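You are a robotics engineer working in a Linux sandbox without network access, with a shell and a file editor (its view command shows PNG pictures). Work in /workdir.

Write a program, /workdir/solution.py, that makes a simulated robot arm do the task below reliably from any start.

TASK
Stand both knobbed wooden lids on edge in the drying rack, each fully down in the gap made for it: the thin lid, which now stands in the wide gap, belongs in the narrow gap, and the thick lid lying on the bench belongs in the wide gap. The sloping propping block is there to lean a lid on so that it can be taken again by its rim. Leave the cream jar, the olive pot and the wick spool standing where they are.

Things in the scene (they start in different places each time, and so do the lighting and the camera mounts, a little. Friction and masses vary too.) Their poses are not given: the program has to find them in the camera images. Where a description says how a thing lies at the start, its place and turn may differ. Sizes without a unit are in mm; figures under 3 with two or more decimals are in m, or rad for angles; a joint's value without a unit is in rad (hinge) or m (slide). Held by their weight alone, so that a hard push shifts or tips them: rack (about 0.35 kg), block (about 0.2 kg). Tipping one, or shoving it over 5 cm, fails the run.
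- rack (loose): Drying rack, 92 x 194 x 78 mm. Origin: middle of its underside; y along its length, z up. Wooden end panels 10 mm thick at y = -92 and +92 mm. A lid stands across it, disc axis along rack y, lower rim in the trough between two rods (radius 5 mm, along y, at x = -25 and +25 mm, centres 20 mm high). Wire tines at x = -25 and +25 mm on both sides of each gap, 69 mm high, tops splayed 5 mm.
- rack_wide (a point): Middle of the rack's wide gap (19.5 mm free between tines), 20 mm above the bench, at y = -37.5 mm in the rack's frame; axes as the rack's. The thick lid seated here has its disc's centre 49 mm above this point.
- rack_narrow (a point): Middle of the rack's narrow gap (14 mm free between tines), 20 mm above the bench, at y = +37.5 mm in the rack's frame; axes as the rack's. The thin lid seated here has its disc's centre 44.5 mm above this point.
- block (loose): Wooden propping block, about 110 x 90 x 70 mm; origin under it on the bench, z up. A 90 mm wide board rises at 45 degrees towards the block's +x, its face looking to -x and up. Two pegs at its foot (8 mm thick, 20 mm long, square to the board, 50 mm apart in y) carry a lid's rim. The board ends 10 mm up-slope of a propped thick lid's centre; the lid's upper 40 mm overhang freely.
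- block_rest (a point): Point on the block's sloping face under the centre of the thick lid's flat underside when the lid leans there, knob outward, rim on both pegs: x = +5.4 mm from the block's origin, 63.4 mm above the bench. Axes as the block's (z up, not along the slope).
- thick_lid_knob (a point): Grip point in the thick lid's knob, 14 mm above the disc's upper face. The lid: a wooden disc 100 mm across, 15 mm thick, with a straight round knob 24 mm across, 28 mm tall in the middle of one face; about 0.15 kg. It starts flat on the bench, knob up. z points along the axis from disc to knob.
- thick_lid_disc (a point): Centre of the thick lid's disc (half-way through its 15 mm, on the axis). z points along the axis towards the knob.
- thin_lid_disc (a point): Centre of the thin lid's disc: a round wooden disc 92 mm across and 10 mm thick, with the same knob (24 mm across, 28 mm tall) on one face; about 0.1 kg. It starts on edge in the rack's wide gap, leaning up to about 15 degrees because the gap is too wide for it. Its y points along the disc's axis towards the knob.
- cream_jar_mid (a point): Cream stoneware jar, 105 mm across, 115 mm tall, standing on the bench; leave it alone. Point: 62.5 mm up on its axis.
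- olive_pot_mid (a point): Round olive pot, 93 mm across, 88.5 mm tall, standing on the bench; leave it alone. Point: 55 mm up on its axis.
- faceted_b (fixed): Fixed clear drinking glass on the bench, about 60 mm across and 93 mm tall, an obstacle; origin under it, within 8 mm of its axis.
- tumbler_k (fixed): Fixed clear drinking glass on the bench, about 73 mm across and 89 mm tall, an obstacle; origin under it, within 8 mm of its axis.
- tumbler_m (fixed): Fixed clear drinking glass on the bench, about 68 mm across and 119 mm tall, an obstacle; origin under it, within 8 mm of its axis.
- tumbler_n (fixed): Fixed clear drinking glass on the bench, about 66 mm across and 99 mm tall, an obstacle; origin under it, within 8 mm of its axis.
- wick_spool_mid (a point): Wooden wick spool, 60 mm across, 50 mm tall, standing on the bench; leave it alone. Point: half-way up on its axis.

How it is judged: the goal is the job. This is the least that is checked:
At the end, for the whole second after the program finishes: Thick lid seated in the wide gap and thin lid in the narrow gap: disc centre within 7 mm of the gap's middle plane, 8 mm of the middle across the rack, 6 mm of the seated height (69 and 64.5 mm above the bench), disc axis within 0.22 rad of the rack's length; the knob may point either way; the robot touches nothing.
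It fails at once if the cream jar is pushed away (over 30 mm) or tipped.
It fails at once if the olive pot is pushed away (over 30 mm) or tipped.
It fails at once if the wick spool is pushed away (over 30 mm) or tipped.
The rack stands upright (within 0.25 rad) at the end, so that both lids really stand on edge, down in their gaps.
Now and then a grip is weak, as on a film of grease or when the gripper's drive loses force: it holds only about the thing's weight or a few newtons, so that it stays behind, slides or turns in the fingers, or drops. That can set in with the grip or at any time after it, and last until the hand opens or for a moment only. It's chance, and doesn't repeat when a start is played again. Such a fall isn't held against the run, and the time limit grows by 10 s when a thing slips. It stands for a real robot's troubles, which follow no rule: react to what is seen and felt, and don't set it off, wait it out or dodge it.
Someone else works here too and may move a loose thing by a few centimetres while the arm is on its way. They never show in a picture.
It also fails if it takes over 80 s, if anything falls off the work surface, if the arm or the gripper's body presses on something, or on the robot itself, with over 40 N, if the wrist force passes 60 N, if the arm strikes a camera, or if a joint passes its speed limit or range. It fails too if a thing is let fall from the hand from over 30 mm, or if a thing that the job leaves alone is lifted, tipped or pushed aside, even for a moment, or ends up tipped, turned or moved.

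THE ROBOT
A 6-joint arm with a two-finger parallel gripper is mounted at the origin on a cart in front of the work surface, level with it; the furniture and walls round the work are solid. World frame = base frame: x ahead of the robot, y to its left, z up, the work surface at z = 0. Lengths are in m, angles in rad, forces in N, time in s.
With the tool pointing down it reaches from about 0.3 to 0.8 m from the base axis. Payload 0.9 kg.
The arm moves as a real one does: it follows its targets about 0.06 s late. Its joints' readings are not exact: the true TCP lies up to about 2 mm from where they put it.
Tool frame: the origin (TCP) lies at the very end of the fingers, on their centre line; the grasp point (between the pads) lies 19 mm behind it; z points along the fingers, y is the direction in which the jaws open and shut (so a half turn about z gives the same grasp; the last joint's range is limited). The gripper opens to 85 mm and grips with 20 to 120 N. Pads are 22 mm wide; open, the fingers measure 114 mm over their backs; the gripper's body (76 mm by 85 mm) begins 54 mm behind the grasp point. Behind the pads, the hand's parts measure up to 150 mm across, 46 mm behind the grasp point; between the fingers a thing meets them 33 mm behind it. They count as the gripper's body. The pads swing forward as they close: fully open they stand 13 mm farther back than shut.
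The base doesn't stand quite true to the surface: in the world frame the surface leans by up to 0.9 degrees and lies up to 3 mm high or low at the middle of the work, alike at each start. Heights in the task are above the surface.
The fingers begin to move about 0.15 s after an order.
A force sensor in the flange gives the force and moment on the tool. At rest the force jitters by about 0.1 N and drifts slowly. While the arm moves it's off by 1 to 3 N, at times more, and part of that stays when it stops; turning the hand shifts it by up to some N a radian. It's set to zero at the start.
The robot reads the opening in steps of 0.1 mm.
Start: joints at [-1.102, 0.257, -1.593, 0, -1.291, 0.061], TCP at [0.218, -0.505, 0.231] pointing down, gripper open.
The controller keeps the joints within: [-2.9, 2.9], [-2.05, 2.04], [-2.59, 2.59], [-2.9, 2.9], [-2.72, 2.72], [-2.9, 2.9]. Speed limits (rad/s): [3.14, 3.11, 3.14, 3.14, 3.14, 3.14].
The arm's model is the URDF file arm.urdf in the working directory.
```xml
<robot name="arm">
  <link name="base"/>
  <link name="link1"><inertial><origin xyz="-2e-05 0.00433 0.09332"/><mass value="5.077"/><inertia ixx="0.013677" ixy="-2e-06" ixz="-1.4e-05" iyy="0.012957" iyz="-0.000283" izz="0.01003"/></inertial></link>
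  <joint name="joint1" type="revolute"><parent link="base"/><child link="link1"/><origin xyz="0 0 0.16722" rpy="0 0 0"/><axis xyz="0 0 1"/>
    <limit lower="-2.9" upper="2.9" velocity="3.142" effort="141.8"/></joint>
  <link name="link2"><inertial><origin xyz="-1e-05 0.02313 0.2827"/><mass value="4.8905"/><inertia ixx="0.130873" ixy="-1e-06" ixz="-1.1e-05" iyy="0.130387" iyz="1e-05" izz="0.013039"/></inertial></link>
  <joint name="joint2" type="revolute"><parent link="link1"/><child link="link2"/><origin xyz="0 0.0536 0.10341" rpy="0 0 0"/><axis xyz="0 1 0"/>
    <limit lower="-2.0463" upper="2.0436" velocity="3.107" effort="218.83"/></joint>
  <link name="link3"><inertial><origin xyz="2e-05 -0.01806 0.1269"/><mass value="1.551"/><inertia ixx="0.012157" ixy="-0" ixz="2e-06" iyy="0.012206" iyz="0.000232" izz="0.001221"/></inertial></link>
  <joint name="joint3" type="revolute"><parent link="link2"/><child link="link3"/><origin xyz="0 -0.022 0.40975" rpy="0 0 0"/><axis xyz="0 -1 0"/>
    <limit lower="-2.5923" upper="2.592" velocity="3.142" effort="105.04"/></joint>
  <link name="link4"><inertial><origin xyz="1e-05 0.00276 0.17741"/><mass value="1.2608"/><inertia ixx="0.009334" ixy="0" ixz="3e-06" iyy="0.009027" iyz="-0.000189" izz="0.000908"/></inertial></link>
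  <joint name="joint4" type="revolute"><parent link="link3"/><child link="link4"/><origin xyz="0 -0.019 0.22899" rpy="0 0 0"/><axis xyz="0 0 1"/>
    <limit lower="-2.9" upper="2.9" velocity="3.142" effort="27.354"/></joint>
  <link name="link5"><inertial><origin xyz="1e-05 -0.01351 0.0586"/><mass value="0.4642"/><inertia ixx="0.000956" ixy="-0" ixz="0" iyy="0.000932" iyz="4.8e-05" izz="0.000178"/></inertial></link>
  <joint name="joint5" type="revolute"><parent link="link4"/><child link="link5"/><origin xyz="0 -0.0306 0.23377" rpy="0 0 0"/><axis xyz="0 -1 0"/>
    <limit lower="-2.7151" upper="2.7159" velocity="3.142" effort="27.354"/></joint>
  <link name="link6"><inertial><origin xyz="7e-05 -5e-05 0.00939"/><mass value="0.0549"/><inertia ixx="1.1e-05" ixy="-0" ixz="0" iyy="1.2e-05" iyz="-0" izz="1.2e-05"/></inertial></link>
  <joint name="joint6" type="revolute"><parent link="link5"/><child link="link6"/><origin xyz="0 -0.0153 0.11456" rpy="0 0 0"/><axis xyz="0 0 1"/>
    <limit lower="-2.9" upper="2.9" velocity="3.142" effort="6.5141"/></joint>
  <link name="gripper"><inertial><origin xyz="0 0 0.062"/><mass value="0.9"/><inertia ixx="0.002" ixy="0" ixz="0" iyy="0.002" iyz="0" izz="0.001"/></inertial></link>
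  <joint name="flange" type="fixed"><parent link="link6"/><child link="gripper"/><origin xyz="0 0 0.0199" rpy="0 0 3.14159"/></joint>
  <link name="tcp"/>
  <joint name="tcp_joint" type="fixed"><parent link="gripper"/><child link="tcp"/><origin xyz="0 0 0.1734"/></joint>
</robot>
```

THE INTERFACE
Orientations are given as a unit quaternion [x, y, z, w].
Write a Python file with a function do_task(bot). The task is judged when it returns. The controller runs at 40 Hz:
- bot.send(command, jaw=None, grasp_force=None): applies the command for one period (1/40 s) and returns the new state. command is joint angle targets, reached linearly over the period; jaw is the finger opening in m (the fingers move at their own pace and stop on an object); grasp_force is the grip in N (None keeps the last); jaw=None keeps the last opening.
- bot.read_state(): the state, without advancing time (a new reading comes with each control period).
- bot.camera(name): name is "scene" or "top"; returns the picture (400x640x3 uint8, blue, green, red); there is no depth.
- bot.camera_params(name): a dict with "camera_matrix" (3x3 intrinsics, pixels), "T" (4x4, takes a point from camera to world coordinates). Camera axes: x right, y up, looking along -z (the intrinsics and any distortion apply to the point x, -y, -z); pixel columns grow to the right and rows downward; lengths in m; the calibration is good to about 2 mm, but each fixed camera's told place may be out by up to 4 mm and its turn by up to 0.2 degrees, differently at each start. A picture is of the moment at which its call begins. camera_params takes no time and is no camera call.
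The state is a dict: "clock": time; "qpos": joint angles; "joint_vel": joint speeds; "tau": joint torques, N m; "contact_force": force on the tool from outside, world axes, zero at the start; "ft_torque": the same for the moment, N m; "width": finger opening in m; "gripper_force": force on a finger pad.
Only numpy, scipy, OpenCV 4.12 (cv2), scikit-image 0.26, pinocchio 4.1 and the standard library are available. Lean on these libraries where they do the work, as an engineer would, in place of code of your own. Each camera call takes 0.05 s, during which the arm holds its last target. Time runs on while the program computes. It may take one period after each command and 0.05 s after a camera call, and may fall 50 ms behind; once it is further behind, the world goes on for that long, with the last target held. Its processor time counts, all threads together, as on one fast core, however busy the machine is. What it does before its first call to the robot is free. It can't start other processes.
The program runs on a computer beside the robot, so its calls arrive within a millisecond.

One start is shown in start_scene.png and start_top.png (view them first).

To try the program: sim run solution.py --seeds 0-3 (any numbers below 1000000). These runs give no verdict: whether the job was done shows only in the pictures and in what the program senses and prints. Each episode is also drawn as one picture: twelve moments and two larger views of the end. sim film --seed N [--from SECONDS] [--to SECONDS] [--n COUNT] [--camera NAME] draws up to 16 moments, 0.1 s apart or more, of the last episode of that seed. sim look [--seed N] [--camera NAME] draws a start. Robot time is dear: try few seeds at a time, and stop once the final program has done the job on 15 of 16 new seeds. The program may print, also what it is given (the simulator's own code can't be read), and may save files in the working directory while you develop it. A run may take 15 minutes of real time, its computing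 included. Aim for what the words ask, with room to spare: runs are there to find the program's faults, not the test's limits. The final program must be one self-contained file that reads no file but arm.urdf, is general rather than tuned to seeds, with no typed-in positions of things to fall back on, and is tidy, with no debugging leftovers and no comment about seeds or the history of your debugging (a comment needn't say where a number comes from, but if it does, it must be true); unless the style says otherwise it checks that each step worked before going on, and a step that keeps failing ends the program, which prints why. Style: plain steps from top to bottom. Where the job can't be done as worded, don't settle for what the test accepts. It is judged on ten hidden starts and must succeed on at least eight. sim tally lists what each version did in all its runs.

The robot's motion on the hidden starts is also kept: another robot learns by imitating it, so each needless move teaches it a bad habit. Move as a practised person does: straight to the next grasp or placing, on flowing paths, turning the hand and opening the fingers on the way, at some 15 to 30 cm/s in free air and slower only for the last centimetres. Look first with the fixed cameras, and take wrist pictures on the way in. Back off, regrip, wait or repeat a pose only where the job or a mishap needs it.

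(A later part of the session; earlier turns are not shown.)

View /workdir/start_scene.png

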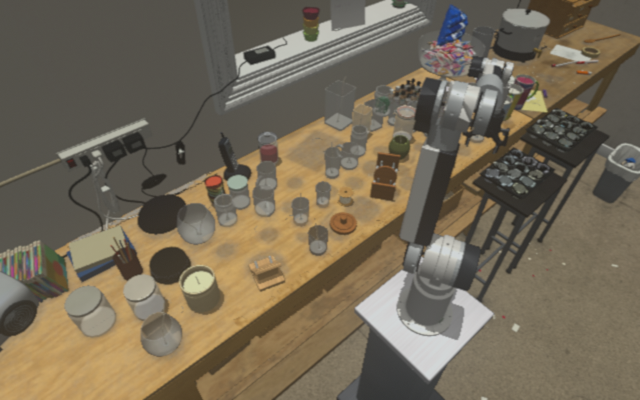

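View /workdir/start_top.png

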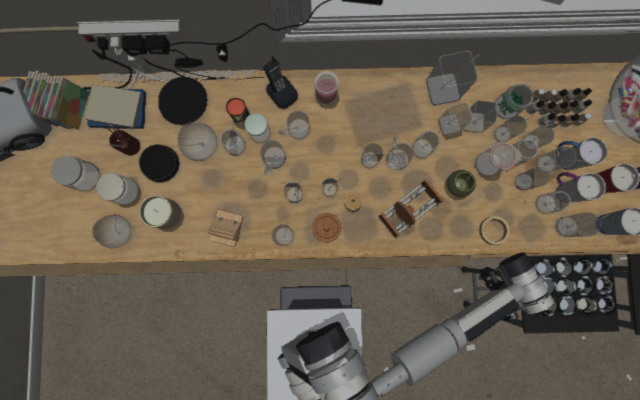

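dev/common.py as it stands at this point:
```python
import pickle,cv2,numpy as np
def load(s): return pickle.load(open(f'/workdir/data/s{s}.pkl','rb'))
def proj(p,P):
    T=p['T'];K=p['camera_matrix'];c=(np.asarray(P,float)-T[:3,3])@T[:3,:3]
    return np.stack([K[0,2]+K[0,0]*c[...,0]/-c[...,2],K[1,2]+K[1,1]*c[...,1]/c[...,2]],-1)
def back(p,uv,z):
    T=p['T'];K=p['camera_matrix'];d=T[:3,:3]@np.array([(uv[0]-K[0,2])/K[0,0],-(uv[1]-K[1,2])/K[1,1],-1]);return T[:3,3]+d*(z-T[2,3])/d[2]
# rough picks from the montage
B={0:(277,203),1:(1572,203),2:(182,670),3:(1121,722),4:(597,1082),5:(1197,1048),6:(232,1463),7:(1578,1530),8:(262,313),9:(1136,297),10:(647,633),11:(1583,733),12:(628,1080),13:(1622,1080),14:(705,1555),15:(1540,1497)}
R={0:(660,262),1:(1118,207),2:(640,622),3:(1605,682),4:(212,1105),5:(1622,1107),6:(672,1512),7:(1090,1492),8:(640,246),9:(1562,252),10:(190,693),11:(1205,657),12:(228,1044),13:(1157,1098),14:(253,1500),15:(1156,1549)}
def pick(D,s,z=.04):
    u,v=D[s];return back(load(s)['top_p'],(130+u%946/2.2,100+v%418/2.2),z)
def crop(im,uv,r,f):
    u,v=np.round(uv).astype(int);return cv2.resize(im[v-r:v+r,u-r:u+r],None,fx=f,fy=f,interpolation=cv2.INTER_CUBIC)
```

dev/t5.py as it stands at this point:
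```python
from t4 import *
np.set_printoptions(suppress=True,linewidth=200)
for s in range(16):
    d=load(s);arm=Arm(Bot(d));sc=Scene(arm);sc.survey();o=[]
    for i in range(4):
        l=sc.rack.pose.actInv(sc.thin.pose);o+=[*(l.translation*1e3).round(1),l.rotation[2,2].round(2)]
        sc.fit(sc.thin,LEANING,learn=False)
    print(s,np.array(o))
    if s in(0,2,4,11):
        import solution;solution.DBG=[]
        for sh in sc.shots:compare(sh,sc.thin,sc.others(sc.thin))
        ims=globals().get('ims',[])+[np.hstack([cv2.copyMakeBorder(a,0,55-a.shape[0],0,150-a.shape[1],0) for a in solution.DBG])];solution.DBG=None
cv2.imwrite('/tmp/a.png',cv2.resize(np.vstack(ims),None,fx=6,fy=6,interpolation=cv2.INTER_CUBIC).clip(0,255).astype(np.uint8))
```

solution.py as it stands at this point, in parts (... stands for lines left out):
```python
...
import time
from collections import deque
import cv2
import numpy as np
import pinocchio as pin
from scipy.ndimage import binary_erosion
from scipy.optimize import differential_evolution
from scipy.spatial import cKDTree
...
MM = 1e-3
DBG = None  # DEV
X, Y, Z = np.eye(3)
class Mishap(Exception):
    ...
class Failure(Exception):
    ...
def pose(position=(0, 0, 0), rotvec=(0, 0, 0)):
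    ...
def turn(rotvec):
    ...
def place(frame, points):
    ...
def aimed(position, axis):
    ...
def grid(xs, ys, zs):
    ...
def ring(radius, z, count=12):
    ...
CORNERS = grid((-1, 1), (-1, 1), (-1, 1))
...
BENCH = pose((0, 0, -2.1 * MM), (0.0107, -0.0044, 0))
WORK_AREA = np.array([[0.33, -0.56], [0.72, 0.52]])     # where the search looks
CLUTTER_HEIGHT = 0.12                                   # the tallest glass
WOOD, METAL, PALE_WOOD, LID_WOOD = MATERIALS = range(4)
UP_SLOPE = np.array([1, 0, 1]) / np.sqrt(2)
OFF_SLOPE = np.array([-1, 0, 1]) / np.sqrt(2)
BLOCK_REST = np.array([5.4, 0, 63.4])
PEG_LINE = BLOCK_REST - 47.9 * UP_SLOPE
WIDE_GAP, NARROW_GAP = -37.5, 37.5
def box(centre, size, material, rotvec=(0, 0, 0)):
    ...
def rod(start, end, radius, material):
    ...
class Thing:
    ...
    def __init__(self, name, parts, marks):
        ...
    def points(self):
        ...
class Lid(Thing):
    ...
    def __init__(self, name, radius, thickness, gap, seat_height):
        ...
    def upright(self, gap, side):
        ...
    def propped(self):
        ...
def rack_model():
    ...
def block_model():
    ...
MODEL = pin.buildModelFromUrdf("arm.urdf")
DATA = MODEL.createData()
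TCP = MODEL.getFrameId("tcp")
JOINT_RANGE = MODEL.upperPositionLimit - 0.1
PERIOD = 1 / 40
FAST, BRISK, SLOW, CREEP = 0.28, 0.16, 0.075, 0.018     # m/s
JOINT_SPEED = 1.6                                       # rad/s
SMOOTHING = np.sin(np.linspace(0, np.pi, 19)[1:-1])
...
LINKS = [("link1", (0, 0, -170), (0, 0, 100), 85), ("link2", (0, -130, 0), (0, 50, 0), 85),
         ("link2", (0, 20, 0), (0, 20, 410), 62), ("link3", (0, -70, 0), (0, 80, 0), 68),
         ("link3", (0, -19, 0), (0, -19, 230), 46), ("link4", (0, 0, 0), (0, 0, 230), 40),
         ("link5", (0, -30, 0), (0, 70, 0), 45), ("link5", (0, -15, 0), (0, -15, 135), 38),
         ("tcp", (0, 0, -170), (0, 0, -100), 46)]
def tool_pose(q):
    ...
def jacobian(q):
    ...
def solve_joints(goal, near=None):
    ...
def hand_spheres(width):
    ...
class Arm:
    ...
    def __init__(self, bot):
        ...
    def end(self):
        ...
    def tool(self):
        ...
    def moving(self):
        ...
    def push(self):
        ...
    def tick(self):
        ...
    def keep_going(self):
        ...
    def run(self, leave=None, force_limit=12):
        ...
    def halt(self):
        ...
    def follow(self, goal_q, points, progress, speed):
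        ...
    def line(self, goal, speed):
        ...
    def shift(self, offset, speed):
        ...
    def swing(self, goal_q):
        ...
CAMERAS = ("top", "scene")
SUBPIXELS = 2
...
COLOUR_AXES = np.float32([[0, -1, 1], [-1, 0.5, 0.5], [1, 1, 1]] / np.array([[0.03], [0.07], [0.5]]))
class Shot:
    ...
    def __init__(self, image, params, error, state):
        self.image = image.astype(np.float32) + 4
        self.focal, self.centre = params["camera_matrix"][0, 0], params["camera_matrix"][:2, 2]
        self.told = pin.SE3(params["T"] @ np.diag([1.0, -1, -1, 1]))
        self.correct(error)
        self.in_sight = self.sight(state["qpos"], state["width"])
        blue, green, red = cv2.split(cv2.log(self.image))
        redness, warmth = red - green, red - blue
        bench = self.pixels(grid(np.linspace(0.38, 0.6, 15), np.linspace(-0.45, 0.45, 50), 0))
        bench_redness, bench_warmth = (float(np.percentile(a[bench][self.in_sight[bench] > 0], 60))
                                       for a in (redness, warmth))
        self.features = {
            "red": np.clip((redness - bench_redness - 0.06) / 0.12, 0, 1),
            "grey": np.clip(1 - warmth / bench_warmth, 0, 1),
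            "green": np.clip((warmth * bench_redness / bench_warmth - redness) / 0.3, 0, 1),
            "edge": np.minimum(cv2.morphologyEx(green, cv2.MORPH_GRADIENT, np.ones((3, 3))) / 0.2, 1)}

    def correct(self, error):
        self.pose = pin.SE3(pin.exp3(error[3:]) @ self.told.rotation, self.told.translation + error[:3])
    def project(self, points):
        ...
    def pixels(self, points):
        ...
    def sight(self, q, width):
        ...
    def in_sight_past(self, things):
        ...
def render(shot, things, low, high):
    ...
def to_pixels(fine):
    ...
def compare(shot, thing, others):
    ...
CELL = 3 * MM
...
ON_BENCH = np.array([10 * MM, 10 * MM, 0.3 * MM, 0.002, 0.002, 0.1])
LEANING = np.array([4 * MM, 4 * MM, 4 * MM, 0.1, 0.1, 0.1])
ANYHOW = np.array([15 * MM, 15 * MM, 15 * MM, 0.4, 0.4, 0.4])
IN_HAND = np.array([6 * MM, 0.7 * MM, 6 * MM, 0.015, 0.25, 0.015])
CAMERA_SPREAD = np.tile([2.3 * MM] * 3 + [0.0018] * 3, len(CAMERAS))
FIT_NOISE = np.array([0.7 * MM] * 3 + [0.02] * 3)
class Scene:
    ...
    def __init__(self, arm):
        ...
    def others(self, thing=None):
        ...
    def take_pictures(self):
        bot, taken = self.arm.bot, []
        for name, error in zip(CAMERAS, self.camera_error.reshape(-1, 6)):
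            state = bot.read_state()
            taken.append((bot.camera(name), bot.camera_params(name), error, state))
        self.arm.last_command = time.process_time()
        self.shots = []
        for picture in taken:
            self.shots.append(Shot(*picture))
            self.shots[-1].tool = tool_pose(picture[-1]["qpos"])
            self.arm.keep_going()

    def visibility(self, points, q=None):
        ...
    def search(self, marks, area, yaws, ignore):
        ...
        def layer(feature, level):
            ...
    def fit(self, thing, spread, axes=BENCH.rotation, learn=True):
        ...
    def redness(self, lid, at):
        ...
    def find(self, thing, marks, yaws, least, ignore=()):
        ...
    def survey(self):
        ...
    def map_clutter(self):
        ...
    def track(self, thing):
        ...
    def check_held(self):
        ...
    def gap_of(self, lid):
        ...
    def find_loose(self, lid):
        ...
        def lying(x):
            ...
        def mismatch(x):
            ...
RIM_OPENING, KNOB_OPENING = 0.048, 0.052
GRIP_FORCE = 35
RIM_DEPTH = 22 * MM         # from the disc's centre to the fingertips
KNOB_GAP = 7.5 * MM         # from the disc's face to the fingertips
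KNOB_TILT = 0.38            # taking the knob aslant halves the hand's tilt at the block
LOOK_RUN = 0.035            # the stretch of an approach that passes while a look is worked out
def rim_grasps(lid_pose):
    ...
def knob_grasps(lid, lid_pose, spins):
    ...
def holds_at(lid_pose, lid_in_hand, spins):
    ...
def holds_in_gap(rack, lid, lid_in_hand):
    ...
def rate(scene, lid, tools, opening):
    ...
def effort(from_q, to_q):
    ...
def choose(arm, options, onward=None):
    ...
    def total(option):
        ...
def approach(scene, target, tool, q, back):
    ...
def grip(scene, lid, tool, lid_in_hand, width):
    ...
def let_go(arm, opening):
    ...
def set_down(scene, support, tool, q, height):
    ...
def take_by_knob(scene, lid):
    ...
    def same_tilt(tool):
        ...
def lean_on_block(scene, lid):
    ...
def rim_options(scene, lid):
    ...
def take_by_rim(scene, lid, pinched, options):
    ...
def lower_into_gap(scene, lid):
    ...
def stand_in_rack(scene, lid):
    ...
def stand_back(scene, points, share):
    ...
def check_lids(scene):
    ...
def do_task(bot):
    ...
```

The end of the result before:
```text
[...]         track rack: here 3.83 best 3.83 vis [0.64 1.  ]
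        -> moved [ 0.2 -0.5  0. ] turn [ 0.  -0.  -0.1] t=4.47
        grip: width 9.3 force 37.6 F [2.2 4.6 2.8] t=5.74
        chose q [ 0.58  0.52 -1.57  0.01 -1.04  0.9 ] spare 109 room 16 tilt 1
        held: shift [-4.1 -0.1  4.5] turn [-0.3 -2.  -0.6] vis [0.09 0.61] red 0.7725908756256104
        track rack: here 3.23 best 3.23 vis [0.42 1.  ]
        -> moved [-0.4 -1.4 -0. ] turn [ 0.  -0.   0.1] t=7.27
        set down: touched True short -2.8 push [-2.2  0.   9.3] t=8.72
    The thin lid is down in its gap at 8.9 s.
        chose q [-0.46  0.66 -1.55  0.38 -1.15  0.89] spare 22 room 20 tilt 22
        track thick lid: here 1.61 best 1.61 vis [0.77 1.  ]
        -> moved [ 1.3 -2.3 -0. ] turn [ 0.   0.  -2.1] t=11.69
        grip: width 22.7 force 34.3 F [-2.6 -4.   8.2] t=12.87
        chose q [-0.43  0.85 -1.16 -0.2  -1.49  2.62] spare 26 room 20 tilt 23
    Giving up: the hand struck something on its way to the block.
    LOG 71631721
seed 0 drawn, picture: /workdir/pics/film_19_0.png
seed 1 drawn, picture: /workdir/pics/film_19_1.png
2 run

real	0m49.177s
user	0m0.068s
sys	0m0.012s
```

```bash
cd /workdir; cat > dev/tr.py <<'E'
import sys,pickle;sys.path.insert(0,'/workdir')
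from solution import *
np.set_printoptions(suppress=True,linewidth=200)
log,pics=pickle.load(open(f'logs/s{sys.argv[1]}.pkl','rb'));a,b=map(float,sys.argv[2:4]);k=int(sys.argv[4]) if len(sys.argv)>4 else 1
for q,jaw,s in [l for l in log if a<=l[2]['clock']<=b][::k]:
    print(f"{s['clock']:.3f}",(tool_pose(s['qpos']).translation*1e3).round(1),((tool_pose(q).translation-tool_pose(s['qpos']).translation)*1e3).round(1),s['contact_force'].round(1),s['ft_torque'].round(2),round(s['width']*1e3,1),round(s['gripper_force'],1))
E
python3 dev/tr.py 0 2.7 3.9; echo; python3 dev/tr.py 0 5.8 6.6;echo; python3 dev/tr.py 0 8.8 9.8;  python3 dev/tr.py 0 9.8 11 4
```

View /workdir/pics/film_19_1.png

```text
2.700 [ 469.5 -334.2   92.2] [ 0.1  0.4 -2.7] [-9.4 -3.9 -0.4] [-0.16  0.32  0.09] 56.0 0.0
2.725 [ 469.5 -334.1   90.6] [ 0.2  0.3 -2.4] [-9.1 -4.  -0.7] [-0.15  0.32  0.09] 56.0 0.0
2.750 [ 469.5 -334.    89. ] [ 0.2  0.2 -2. ] [-9.2 -4.  -0.3] [-0.16  0.32  0.09] 56.0 0.0
2.775 [ 469.5 -333.9   87.6] [ 0.2  0.1 -1.6] [-8.9 -4.1 -0.7] [-0.14  0.31  0.08] 56.0 0.0
2.800 [ 469.5 -333.8   86.4] [ 0.2  0.  -1.3] [-8.9 -4.4 -0.4] [-0.16  0.31  0.09] 56.0 0.0
2.825 [ 469.5 -333.8   85.3] [ 0.2 -0.  -0.9] [-9.4 -4.2  0.2] [-0.15  0.31  0.08] 56.0 0.0
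2.850 [ 469.4 -333.7   84.5] [ 0.2 -0.1 -0.6] [-9.3 -4.8  0.2] [-0.16  0.32  0.09] 56.0 0.0
2.875 [ 469.5 -333.7   83.8] [ 0.2 -0.1 -0.3] [-9.2 -4.6 -0.1] [-0.15  0.32  0.08] 56.0 0.0
2.900 [ 469.5 -333.7   83.3] [ 0.2 -0.1 -0.1] [-9.  -4.6  0.2] [-0.15  0.31  0.08] 56.0 0.0
2.925 [ 469.5 -333.7   82.9] [ 0.2 -0.1  0.1] [-8.8 -4.4 -0. ] [-0.15  0.31  0.08] 56.0 0.0
2.950 [ 469.5 -333.7   82.8] [ 0.1 -0.1  0.2] [-9.  -4.3  0.1] [-0.15  0.3   0.08] 53.6 0.0
2.975 [ 469.6 -333.7   82.7] [ 0.1 -0.1  0.2] [-9.2 -4.4  0.1] [-0.14  0.31  0.08] 50.2 0.0
3.000 [ 469.6 -333.8   82.7] [ 0.  -0.   0.2] [-9.  -5.2  0.7] [-0.21  0.29  0.08] 46.4 0.1
3.025 [ 469.7 -333.8   82.7] [-0.   0.   0.2] [-9.1 -4.6  0.3] [-0.2   0.3   0.08] 42.8 0.1
3.050 [ 469.7 -333.8   82.7] [-0.   0.   0.2] [-8.9 -4.6  0.4] [-0.19  0.29  0.08] 39.0 0.1
3.075 [ 469.7 -333.8   82.7] [-0.   0.   0.2] [-9.1 -4.5  0.2] [-0.18  0.31  0.08] 35.3 0.1
3.100 [ 469.7 -333.8   82.7] [-0.   0.   0.2] [-9.  -4.3  0.4] [-0.18  0.3   0.08] 31.5 0.1
3.125 [ 469.7 -333.8   82.7] [-0.   0.   0.2] [-9.  -4.3  0.1] [-0.17  0.3   0.08] 27.8 0.1
3.150 [ 469.7 -333.8   82.7] [-0.   0.   0.2] [-8.9 -4.5  0. ] [-0.17  0.3   0.08] 24.0 0.1
3.175 [ 469.7 -333.8   82.7] [-0.   0.   0.2] [-9.1 -4.4  0.1] [-0.17  0.31  0.08] 20.2 0.0
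3.200 [ 469.7 -333.8   82.7] [-0.   0.   0.2] [-9.1 -4.5  0.3] [-0.17  0.3   0.08] 16.5 0.0
3.225 [ 469.7 -333.8   82.7] [-0.  -0.   0.2] [-9.  -4.5  0.2] [-0.16  0.3   0.08] 12.7 0.0
3.250 [ 469.7 -333.7   82.7] [-0.  -0.   0.2] [-10.9  -4.3   3.9] [-1.53  0.43  0.03] 9.3 31.7
3.275 [ 469.8 -333.7   82.7] [-0.1 -0.1  0.2] [-10.9  -2.6   3.5] [-0.08  0.63  0.09] 9.3 37.2
3.300 [ 469.8 -333.7   82.7] [-0.1 -0.1  0.3] [-10.8  -4.3   2.5] [-0.15  0.61  0.09] 9.3 37.0
3.325 [ 469.8 -333.7   82.7] [-0.1 -0.1  0.5] [-10.5  -4.4   2.9] [-0.14  0.6   0.1 ] 9.3 37.0
3.350 [ 469.8 -333.7   82.7] [-0.1 -0.1  0.8] [-10.5  -4.3   3. ] [-0.16  0.61  0.09] 9.3 37.0
3.375 [ 469.8 -333.7   82.7] [-0.1 -0.1  1.4] [-10.7  -4.4   2.8] [-0.14  0.6   0.1 ] 9.3 37.0
3.400 [ 469.8 -333.7   82.7] [-0.1 -0.1  2.2] [-10.5  -4.3   2.8] [-0.14  0.6   0.09] 9.3 37.0
3.425 [ 469.7 -333.7   82.7] [-0.  -0.1  3.4] [-9.6 -4.9  2.2] [-0.27  0.4   0.09] 9.3 37.0
3.450 [ 469.5 -333.5   82.7] [ 0.2 -0.3  4.8] [-7.8 -4.9  1. ] [-0.25 -0.01  0.09] 9.3 36.9
3.475 [ 469.1 -333.2   83. ] [ 0.6 -0.6  6.4] [-8.1 -4.5 -0.8] [-0.18  0.11  0.09] 9.3 36.6
3.500 [ 468.3 -332.7   83.6] [ 1.5 -1.1  7.9] [-8.7 -4.1 -2.3] [-0.15  0.3   0.09] 9.3 36.5
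3.525 [ 467.4 -332.2   84.7] [ 2.4 -1.7  9.3] [-9.1 -4.1 -2.9] [-0.13  0.35  0.08] 9.3 36.5
3.550 [ 466.9 -331.8   86.5] [ 2.9 -2.  10.4] [-9.4 -4.5 -3.2] [-0.13  0.37  0.09] 9.3 36.5
3.575 [ 466.7 -331.7   89. ] [ 3.1 -2.1 11. ] [-9.5 -4.4 -2.8] [-0.14  0.35  0.09] 9.3 36.5
3.600 [ 466.9 -331.8   92.1] [ 2.9 -2.  11.3] [-10.1  -4.2  -3.4] [-0.16  0.34  0.09] 9.3 36.5
3.625 [ 467.3 -332.1   95.8] [ 2.5 -1.8 11.3] [-9.8 -4.6 -3.3] [-0.16  0.33  0.09] 9.3 36.5
3.650 [ 467.7 -332.3   99.9] [ 2.1 -1.6 11. ] [-9.9 -4.3 -2.5] [-0.15  0.33  0.09] 9.3 36.5
3.675 [ 468.2 -332.6  104.2] [ 1.7 -1.3 10.7] [-10.   -4.6  -2. ] [-0.15  0.32  0.09] 9.3 36.5
3.700 [ 468.5 -332.8  108.8] [ 1.3 -1.1 10.3] [-9.3 -4.8 -1.5] [-0.16  0.31  0.08] 9.3 36.5
3.725 [ 468.9 -333.   113.4] [ 1.  -0.9  9.9] [-10.1  -4.5  -1.5] [-0.16  0.32  0.08] 9.3 36.5
3.750 [ 469.2 -333.2  118.1] [ 0.7 -0.9  9.7] [-9.2 -4.4 -2.1] [-0.16  0.31  0.09] 9.3 36.5
3.775 [ 469.4 -333.4  122.7] [ 0.5 -0.9  9.7] [-9.  -5.  -1.2] [-0.17  0.32  0.08] 9.3 36.5
3.800 [ 469.7 -333.5  127.4] [ 0.3 -1.1  9.8] [-8.8 -4.8 -1.3] [-0.16  0.32  0.08] 9.3 36.5
3.825 [ 469.9 -333.6  132.3] [ 0.2 -1.5 10. ] [-8.4 -4.5 -1.7] [-0.16  0.33  0.08] 9.3 36.5
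3.850 [ 470.1 -333.8  137.2] [ 0.1 -2.1 10.3] [-8.6 -4.5 -1.8] [-0.15  0.34  0.08] 9.3 36.5
3.875 [ 470.5 -334.   142.4] [-0.1 -2.9 10.6] [-8.6 -3.8 -1.8] [-0.14  0.35  0.08] 9.3 36.5
3.900 [ 470.9 -334.3  147.8] [-0.4 -3.9 10.8] [-9.  -4.4 -3.2] [-0.09  0.33  0.08] 9.3 36.5

5.800 [ 470.7 -408.9   90.2] [ 0.3  0.3 -0.7] [-9.2 -4.2 -1. ] [-0.14  0.32  0.08] 9.3 36.5
5.825 [ 470.7 -408.9   89.7] [ 0.3  0.3 -0.7] [-9.3 -4.4 -1. ] [-0.15  0.33  0.09] 9.3 36.5
5.850 [ 470.7 -409.    89.2] [ 0.3  0.3 -0.7] [-9.2 -4.3 -1.1] [-0.14  0.32  0.08] 9.3 36.5
5.875 [ 470.8 -409.    88.9] [ 0.3  0.3 -0.7] [-9.1 -4.5 -0.7] [-0.14  0.31  0.09] 9.3 36.5
5.900 [ 470.8 -409.    88.5] [ 0.2  0.4 -0.8] [-9.2 -4.7 -0.6] [-0.15  0.31  0.09] 9.3 36.5
5.925 [ 470.9 -409.    88.1] [ 0.2  0.4 -0.9] [-9.  -4.4 -0.4] [-0.16  0.32  0.09] 9.3 36.5
5.950 [ 470.9 -409.    87.7] [ 0.1  0.3 -1. ] [-8.8 -4.4 -0.7] [-0.15  0.31  0.09] 9.3 36.5
5.975 [ 471.  -409.    87.3] [ 0.1  0.3 -1. ] [-9.1 -4.5 -0.5] [-0.15  0.32  0.08] 9.3 36.5
6.000 [ 471.  -408.9   86.9] [ 0.   0.3 -1. ] [-8.8 -4.1 -0.5] [-0.14  0.32  0.09] 9.3 36.5
6.025 [ 471.  -408.9   86.4] [ 0.   0.3 -1.1] [-9.3 -4.  -0.6] [-0.14  0.33  0.09] 9.3 36.5
6.050 [ 471.  -408.9   86. ] [ 0.   0.2 -1. ] [-9.4 -4.3 -0.7] [-0.15  0.32  0.09] 9.3 36.5
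6.075 [ 471.  -408.9   85.5] [ 0.   0.2 -1. ] [-9.3 -4.  -0.7] [-0.14  0.32  0.09] 9.3 36.5
6.100 [ 471.  -408.9   85. ] [ 0.   0.2 -1. ] [-9.2 -3.8 -0.5] [-0.14  0.31  0.08] 9.3 36.5
6.125 [ 471.2 -408.9   84.8] [-0.1  0.3 -1.2] [-8.4 -3.4  5.4] [0.01 0.14 0.07] 9.3 37.4
6.150 [ 471.4 -409.1   84.6] [-0.2  0.1  0.2] [-7.5 -3.6  7.4] [0.06 0.03 0.07] 9.3 37.7
6.175 [ 471.5 -409.1   84.5] [-0.3  0.2  0.2] [-7.7 -3.7  5.9] [-0.03 -0.01  0.07] 9.3 37.5
6.200 [ 471.5 -409.1   84.5] [-0.3  0.2  0.2] [-7.4 -3.8  6. ] [-0.06 -0.07  0.08] 9.3 37.5
6.225 [ 471.5 -409.1   84.6] [-0.3  0.2  0.2] [-7.5 -3.9  5.6] [-0.06 -0.08  0.08] 9.3 37.5
6.250 [ 471.5 -409.1   84.6] [-0.3  0.2  0.2] [-7.4 -3.8  5.9] [-0.05 -0.08  0.08] 9.3 37.5
6.275 [ 471.5 -409.1   84.5] [-0.3  0.2  0.2] [-7.3 -3.9  5.9] [-0.06 -0.09  0.07] 9.3 37.5
6.300 [ 471.3 -409.    84.4] [-0.2  0.1  0.4] [-10.2  -3.9  -0.6] [-0.1   0.37  0.09] 11.6 0.0
6.325 [ 471.4 -409.1   84.4] [-0.2  0.1  0.3] [-9.4 -4.2  1. ] [-0.12  0.32  0.08] 15.1 0.0
6.350 [ 471.3 -409.    84.4] [-0.2  0.1  0.4] [-9.6 -4.   0.3] [-0.13  0.34  0.09] 18.9 0.0
6.375 [ 471.4 -409.1   84.4] [-0.2  0.1  0.4] [-8.9 -4.1  0.2] [-0.15  0.3   0.08] 22.6 0.0
6.400 [ 471.3 -409.1   84.4] [-0.2  0.1  0.6] [-9.3 -4.3  0.1] [-0.14  0.31  0.08] 26.3 0.0
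6.425 [ 471.4 -409.1   84.4] [-0.2  0.1  0.9] [-9.3 -4.2  0.1] [-0.15  0.31  0.08] 30.1 0.0
6.450 [ 471.4 -409.    84.4] [-0.2  0.1  1.5] [-9.3 -4.1  0.3] [-0.14  0.31  0.08] 33.8 0.0
6.475 [ 471.4 -409.1   84.4] [-0.2  0.1  2.4] [-9.3 -3.9  0.5] [-0.15  0.3   0.09] 37.5 0.0
6.500 [ 471.2 -409.    84.4] [-0.  -0.   3.5] [-9.2 -4.4  0.3] [-0.16  0.28  0.08] 39.6 0.0
6.525 [ 470.8 -408.6   84.4] [ 0.4 -0.4  5. ] [-9.3 -4.9 -0.1] [-0.17  0.3   0.08] 39.9 0.0
6.550 [ 470.2 -408.1   84.5] [ 1.  -0.9  6.7] [-9.7 -4.9 -0.6] [-0.15  0.31  0.09] 40.0 0.0
6.575 [ 469.5 -407.6   85. ] [ 1.7 -1.5  8.4] [-9.8 -4.4 -0.9] [-0.15  0.32  0.08] 40.0 0.0
6.600 [ 469.  -407.2   86.1] [ 2.3 -2.   9.8] [-9.7 -4.6 -1.2] [-0.15  0.34  0.09] 42.5 0.0

8.800 [ 501.3 -162.6   33.6] [-1.4 -0.3 -3. ] [-8.4 -4.   2.7] [-0.08  0.07  0.11] 52.0 0.0
8.825 [ 500.6 -162.5   31.8] [-1.3 -0.4 -2.8] [-8.9 -3.9  2. ] [-0.09  0.08  0.12] 52.0 0.0
8.850 [ 499.9 -162.4   30.2] [-1.2 -0.5 -2.5] [-9.3 -3.8  2.4] [-0.09  0.08  0.12] 52.0 0.0
8.875 [ 499.3 -162.2   28.6] [-1.1 -0.6 -2.2] [-9.1 -4.2  2.1] [-0.09  0.08  0.12] 52.0 0.0
8.900 [ 498.7 -162.1   27.2] [-0.9 -0.7 -1.9] [-8.9 -4.5  2.5] [-0.1   0.07  0.13] 52.0 0.0
8.925 [ 498.2 -162.    25.9] [-0.8 -0.8 -1.6] [-9.2 -4.3  3.2] [-0.09  0.08  0.12] 52.0 0.0
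8.950 [ 497.7 -162.    24.8] [-0.6 -0.9 -1.3] [-9.9 -4.6  2.6] [-0.1   0.08  0.12] 52.0 0.0
8.975 [ 497.3 -161.9   23.8] [-0.5 -0.9 -1. ] [-8.9 -4.9  3.2] [-0.1   0.08  0.12] 52.0 0.0
9.000 [ 497.  -161.8   23.1] [-0.4 -1.  -0.7] [-9.1 -4.5  3.1] [-0.1   0.09  0.12] 52.0 0.0
9.025 [ 496.8 -161.8   22.4] [-0.3 -1.  -0.4] [-9.1 -4.4  3.1] [-0.11  0.08  0.12] 52.0 0.0
9.050 [ 496.6 -161.8   22. ] [-0.3 -1.  -0.2] [-9.3 -4.6  2.7] [-0.11  0.09  0.12] 52.0 0.0
9.075 [ 496.5 -161.7   21.7] [-0.2 -1.  -0.1] [-9.1 -4.4  2.9] [-0.1   0.08  0.13] 52.0 0.0
9.100 [ 496.5 -161.7   21.5] [-0.2 -1.   0. ] [-9.2 -4.1  2.7] [-0.09  0.08  0.13] 49.6 0.0
9.125 [ 496.5 -161.7   21.4] [-0.2 -1.   0.1] [-9.  -4.2  3. ] [-0.1   0.08  0.12] 46.1 0.0
9.150 [ 496.5 -161.8   21.4] [-0.3 -1.   0.1] [-8.9 -4.3  2.9] [-0.1   0.08  0.12] 42.5 0.0
9.175 [ 496.5 -161.8   21.4] [-0.3 -1.   0.1] [-9.  -4.3  3. ] [-0.1   0.08  0.13] 38.8 0.0
9.200 [ 496.5 -161.8   21.4] [-0.3 -1.   0.1] [-9.  -4.2  2.9] [-0.11  0.08  0.13] 35.0 0.0
9.225 [ 496.5 -161.8   21.4] [-0.3 -1.   0.1] [-9.  -4.4  2.8] [-0.1   0.08  0.12] 31.3 0.0
9.250 [ 496.5 -161.8   21.4] [-0.3 -1.   0.1] [-9.  -4.2  3. ] [-0.1   0.09  0.13] 27.5 0.0
9.275 [ 496.5 -161.9   21.4] [-0.2 -0.8  0.1] [-8.1 -9.2  5.4] [-0.4   0.17  0.24] 23.7 2.7
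9.300 [ 496.6 -162.    21.5] [-0.3 -0.7  0. ] [-7.2 -2.7 13.2] [0.18 0.47 0.01] 22.7 34.6
9.325 [ 496.5 -162.    21.5] [-0.3 -0.7  0. ] [-7.6 -2.  11.8] [0.2  0.45 0.  ] 22.7 34.4
9.350 [ 496.5 -162.1   21.5] [-0.3 -0.7  0.1] [-7.6 -2.2 11.7] [ 0.2   0.46 -0.  ] 22.7 34.4
9.375 [ 496.5 -162.1   21.5] [-0.3 -0.7  0.2] [-7.6 -2.1 11.8] [0.2  0.48 0.  ] 22.7 34.4
9.400 [ 496.5 -162.1   21.5] [-0.3 -0.7  0.6] [-7.6 -2.2 11.7] [ 0.2   0.47 -0.01] 22.7 34.4
9.425 [ 496.5 -162.1   21.5] [-0.3 -0.7  1.2] [-7.8 -2.1 11.8] [0.19 0.47 0.  ] 22.7 34.4
9.450 [ 496.5 -162.1   21.5] [-0.3 -0.7  2. ] [-7.7 -2.1 11.6] [ 0.2   0.47 -0.  ] 22.7 34.4
9.475 [ 496.4 -162.1   21.3] [-0.1 -0.7  3.2] [-8.8 -4.2  1.6] [-0.11  0.01  0.12] 22.7 34.8
9.500 [ 496.4 -162.2   21.4] [-0.1 -0.6  4.6] [-8.3 -4.3  1. ] [-0.11 -0.09  0.13] 22.7 34.7
9.525 [ 496.1 -162.2   21.6] [ 0.2 -0.6  6.2] [-8.3 -4.  -0.2] [-0.09 -0.11  0.12] 22.7 34.7
```

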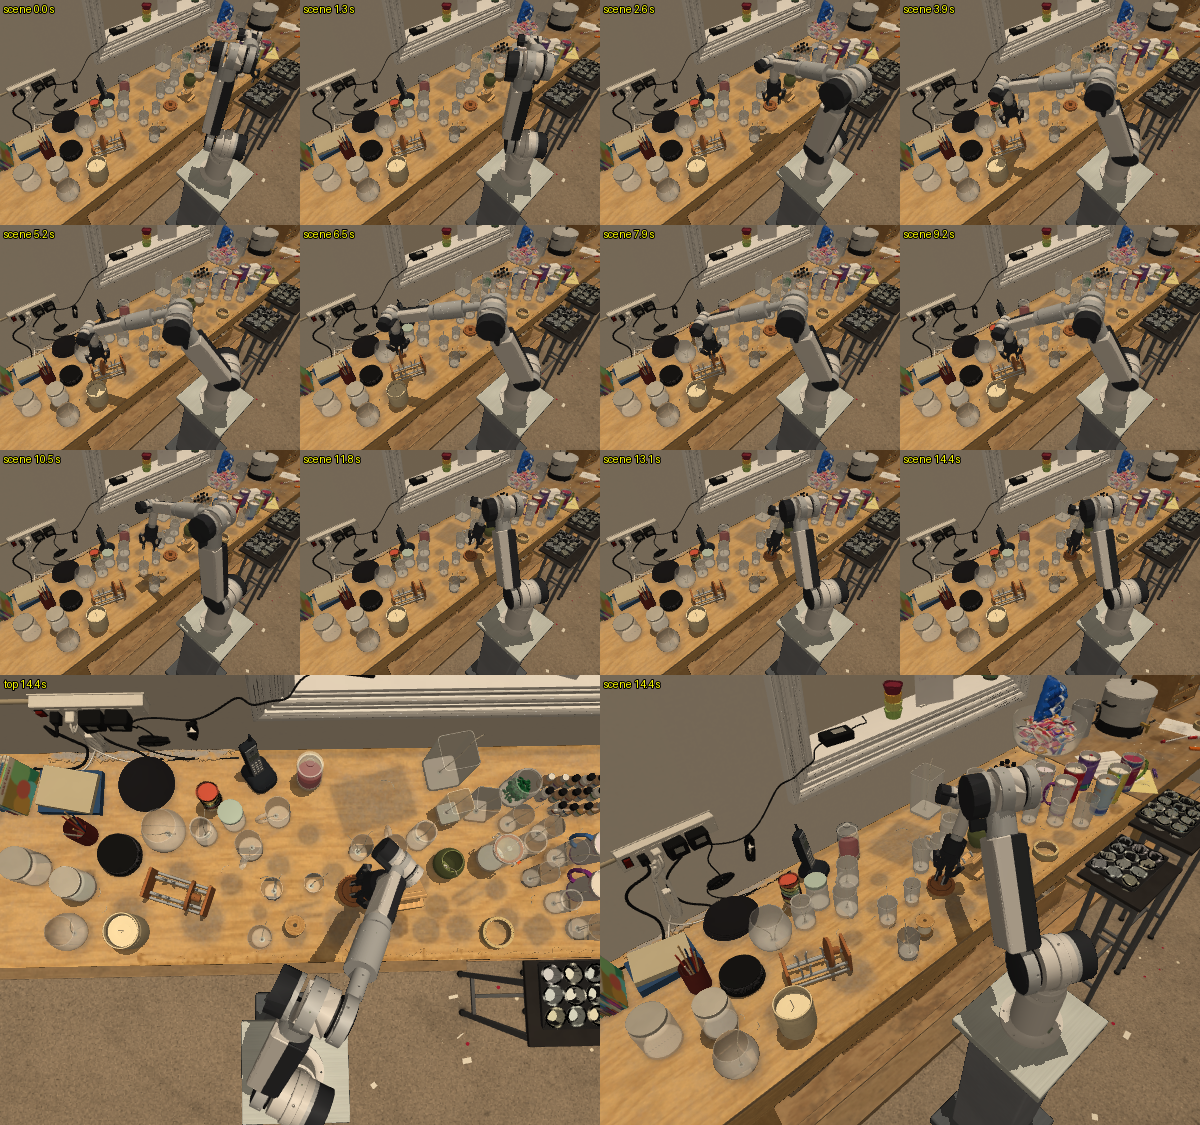

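```bash
cd /workdir; python3 - <<'E'
s=open('solution.py').read()
s=s.replace('''        self.in_sight = self.sight(state["qpos"], state["width"])
''','''        self.tool = tool_pose(state["qpos"])
        self.in_sight = self.sight(state["qpos"], state["width"])
''').replace('''            self.shots[-1].tool = tool_pose(picture[-1]["qpos"])
''','').replace('''np.ones((3, 3))) / 0.2, 1)}
''','''np.ones((3, 3))) / 0.2, 1)}
        # The arm is black and grey, so what has colour inside its rough outline is still in sight.
        self.in_sight |= cv2.erode(np.uint8(self.features["grey"] < 0.5), np.ones((3, 3)))
''')
open('solution.py','w').write(s)
E
cat > dev/show.py <<'E'
import sys,pickle;sys.path.insert(0,'/workdir')
from solution import *
rows=[]
for seed in sys.argv[1:]:
  log,pics=pickle.load(open(f'logs/s{seed}.pkl','rb'))
  for cam in CAMERAS:
    row=[]
    for n,im,p,st in [x for x in pics if x[0]==cam][1:8]:
        sh=Shot(im,p,np.zeros(6),st);u,v=sh.project(sh.tool.translation-Z*.05).astype(int)
        c=lambda a:cv2.resize(cv2.getRectSubPix(a,(90,90),(float(u),float(v))),None,fx=3,fy=3,interpolation=cv2.INTER_CUBIC)
        a=c(im);m=c(sh.in_sight*255)>128
        cv2.drawContours(a,cv2.findContours(np.uint8(m),cv2.RETR_LIST,1)[0],-1,(255,255,0),1);cv2.putText(a,f"{seed} {st['clock']:.1f}",(3,14),0,.5,(0,255,255));row.append(a)
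    row+=[row[0]*0]*(7-len(row));rows.append(np.hstack(row))
cv2.imwrite('/tmp/a.png',np.vstack(rows))
E
python3 dev/show.py 0 1
```

View /tmp/a.png

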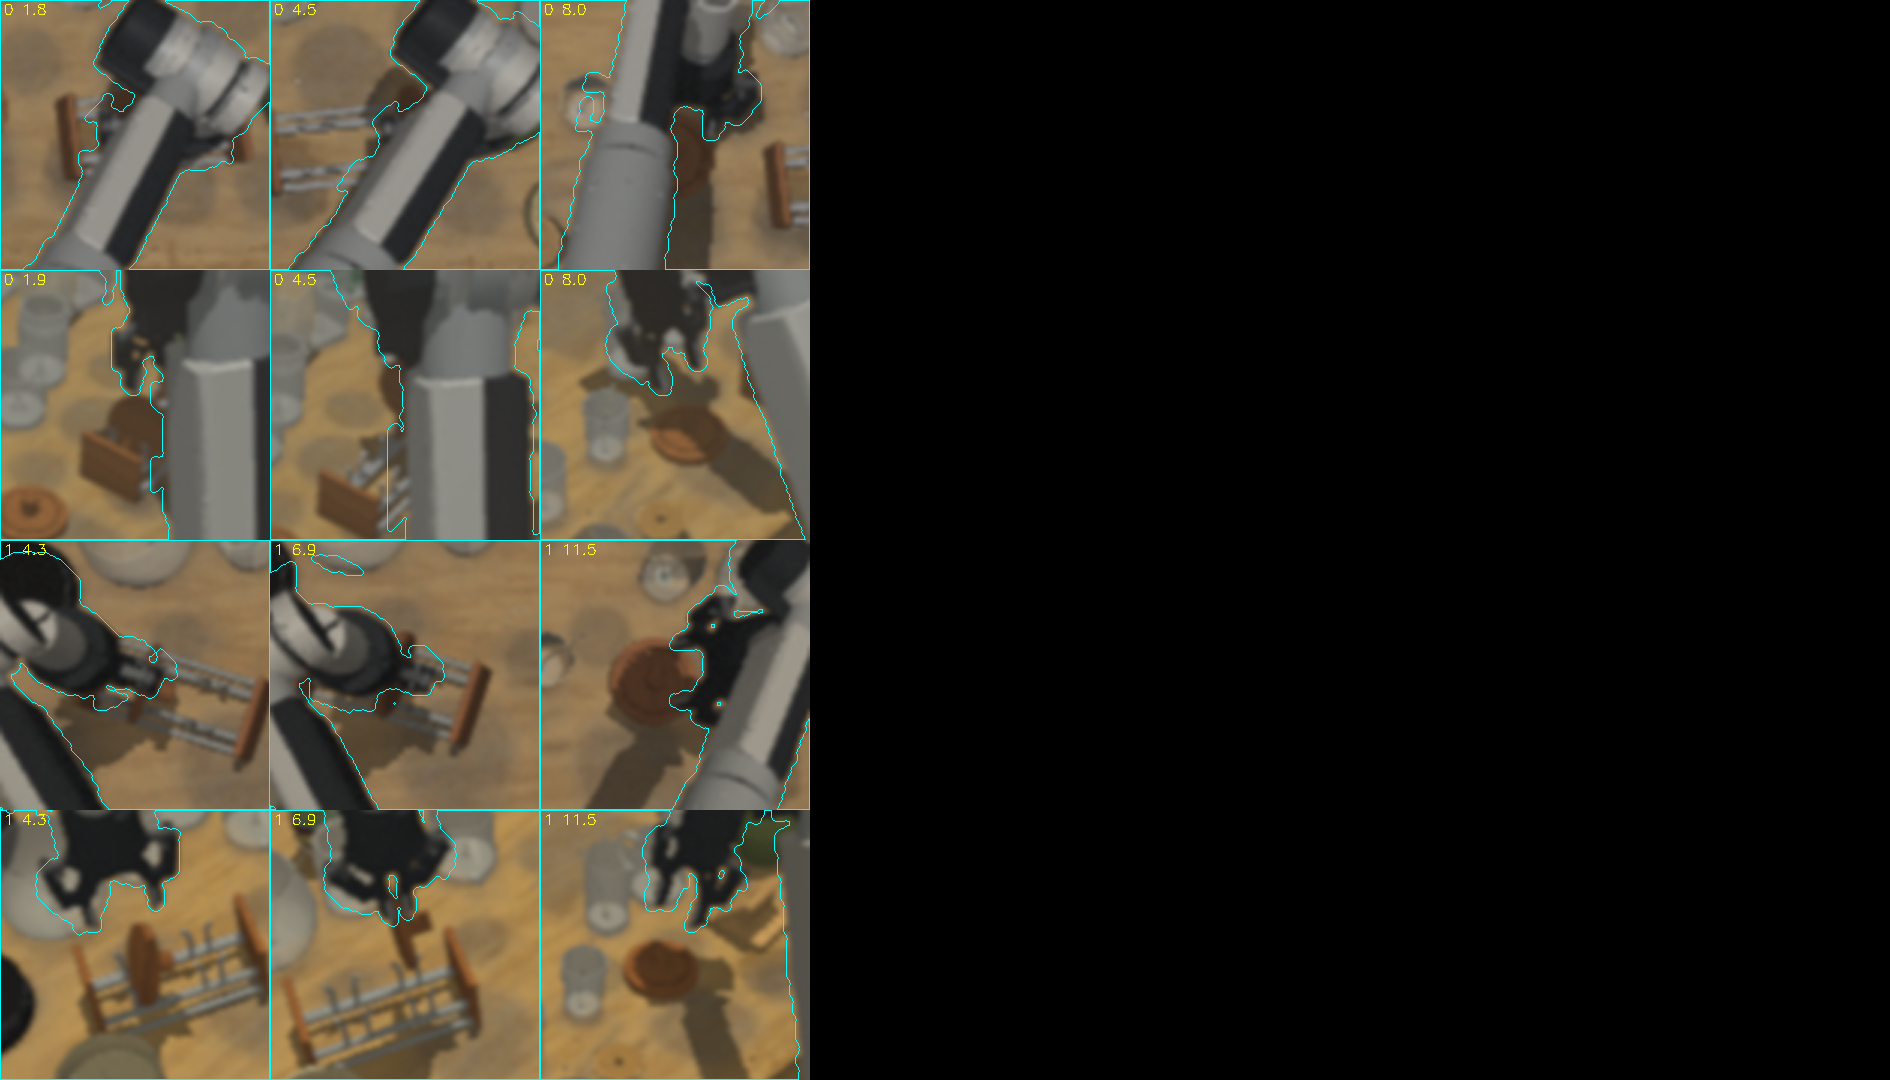

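```bash
cd /workdir; python3 - <<'E'
import sys,pickle;sys.path[:0]=['/workdir','dev']
from solution import *
from common import load
C=pickle.load(open('/tmp/coarse.pkl','rb'))
np.set_printoptions(suppress=True,linewidth=200,precision=2)
for s in range(16):
  d=load(s);Rk,L,K,B=C[s];o=[]
  for c in CAMERAS:
    sh=Shot(d[c],d[c+'_p'],np.zeros(6),d['state']);im=d[c].astype(float)
    blk=np.percentile(im[::3,::3].reshape(-1,3),.3,axis=0)
    lit=np.median(im[sh.pixels(place(K,ring(.04,.0075)))],0);P=im[sh.pixels(place(L,ring(.025,0)))];dark=P[np.argsort(P[:,2])[:5]].mean(0)
    ben=np.median(im[sh.pixels(grid(np.linspace(.38,.6,15),np.linspace(-.45,.45,50),0))],0)
    o+=[blk[1],dark[2]]
    for off in(-4,blk*.5,blk*.8):
        f=lambda x:np.log((x-off)[2]/(x-off)[1]);o+=[f(lit)-f(ben),f(dark)-f(ben)]
  print(s,np.array(o))
E
```

```text
0 [ 20.    89.4    0.17   0.16   0.21   0.21   0.22   0.24  34.   109.6    0.19   0.17   0.24   0.23   0.27   0.28]
1 [ 18.   106.2    0.21   0.2    0.25   0.25   0.27   0.27  21.    85.6    0.26   0.22   0.31   0.3    0.34   0.35]
2 [ 18.    79.8    0.16   0.15   0.19   0.21   0.2    0.24  20.03 106.4    0.22   0.2    0.25   0.24   0.27   0.27]
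3 [19.   77.6   0.16  0.14  0.19  0.19  0.21  0.23 20.   53.6   0.19  0.14  0.23  0.26  0.25  0.35]
4 [ 16.    93.8    0.19   0.17   0.21   0.21   0.22   0.23  27.   106.2    0.2    0.16   0.24   0.22   0.26   0.27]
5 [16.   62.4   0.18  0.15  0.21  0.23  0.23  0.27 19.   80.4   0.22  0.14  0.25  0.21  0.27  0.25]
6 [20.   97.2   0.13  0.11  0.15  0.14  0.16  0.15 22.   92.2   0.17  0.11  0.2   0.15  0.21  0.18]
7 [14.   49.2   0.19  0.14  0.22  0.21  0.23  0.25 34.   81.6   0.22  0.13  0.27  0.22  0.31  0.3 ]
8 [16.   62.    0.2   0.14  0.23  0.21  0.24  0.25 33.   75.2   0.21  0.04  0.26  0.1   0.3   0.15]
9 [16.   84.4   0.19  0.16  0.22  0.21  0.23  0.23 21.   68.8   0.22  0.07  0.26  0.13  0.27  0.18]
10 [ 24.    90.6    0.17   0.11   0.2    0.15   0.22   0.18  34.   109.8    0.21   0.16   0.26   0.23   0.29   0.28]
11 [17.   89.4   0.16  0.14  0.19  0.18  0.2   0.2  19.   97.2   0.23  0.2   0.27  0.25  0.3   0.28]
12 [16.   55.6   0.18  0.14  0.21  0.21  0.22  0.25 20.   65.8   0.21  0.18  0.25  0.29  0.27  0.36]
13 [32.   72.    0.18  0.09  0.22  0.17  0.26  0.24 20.   72.6   0.24  0.2   0.29  0.29  0.31  0.35]
14 [19.03 95.8   0.17  0.14  0.2   0.18  0.21  0.21 33.   83.6   0.19  0.09  0.25  0.14  0.29  0.19]
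15 [ 30.   102.     0.17   0.13   0.21   0.18   0.23   0.22  18.    70.6    0.23   0.19   0.26   0.28   0.27   0.34]
```

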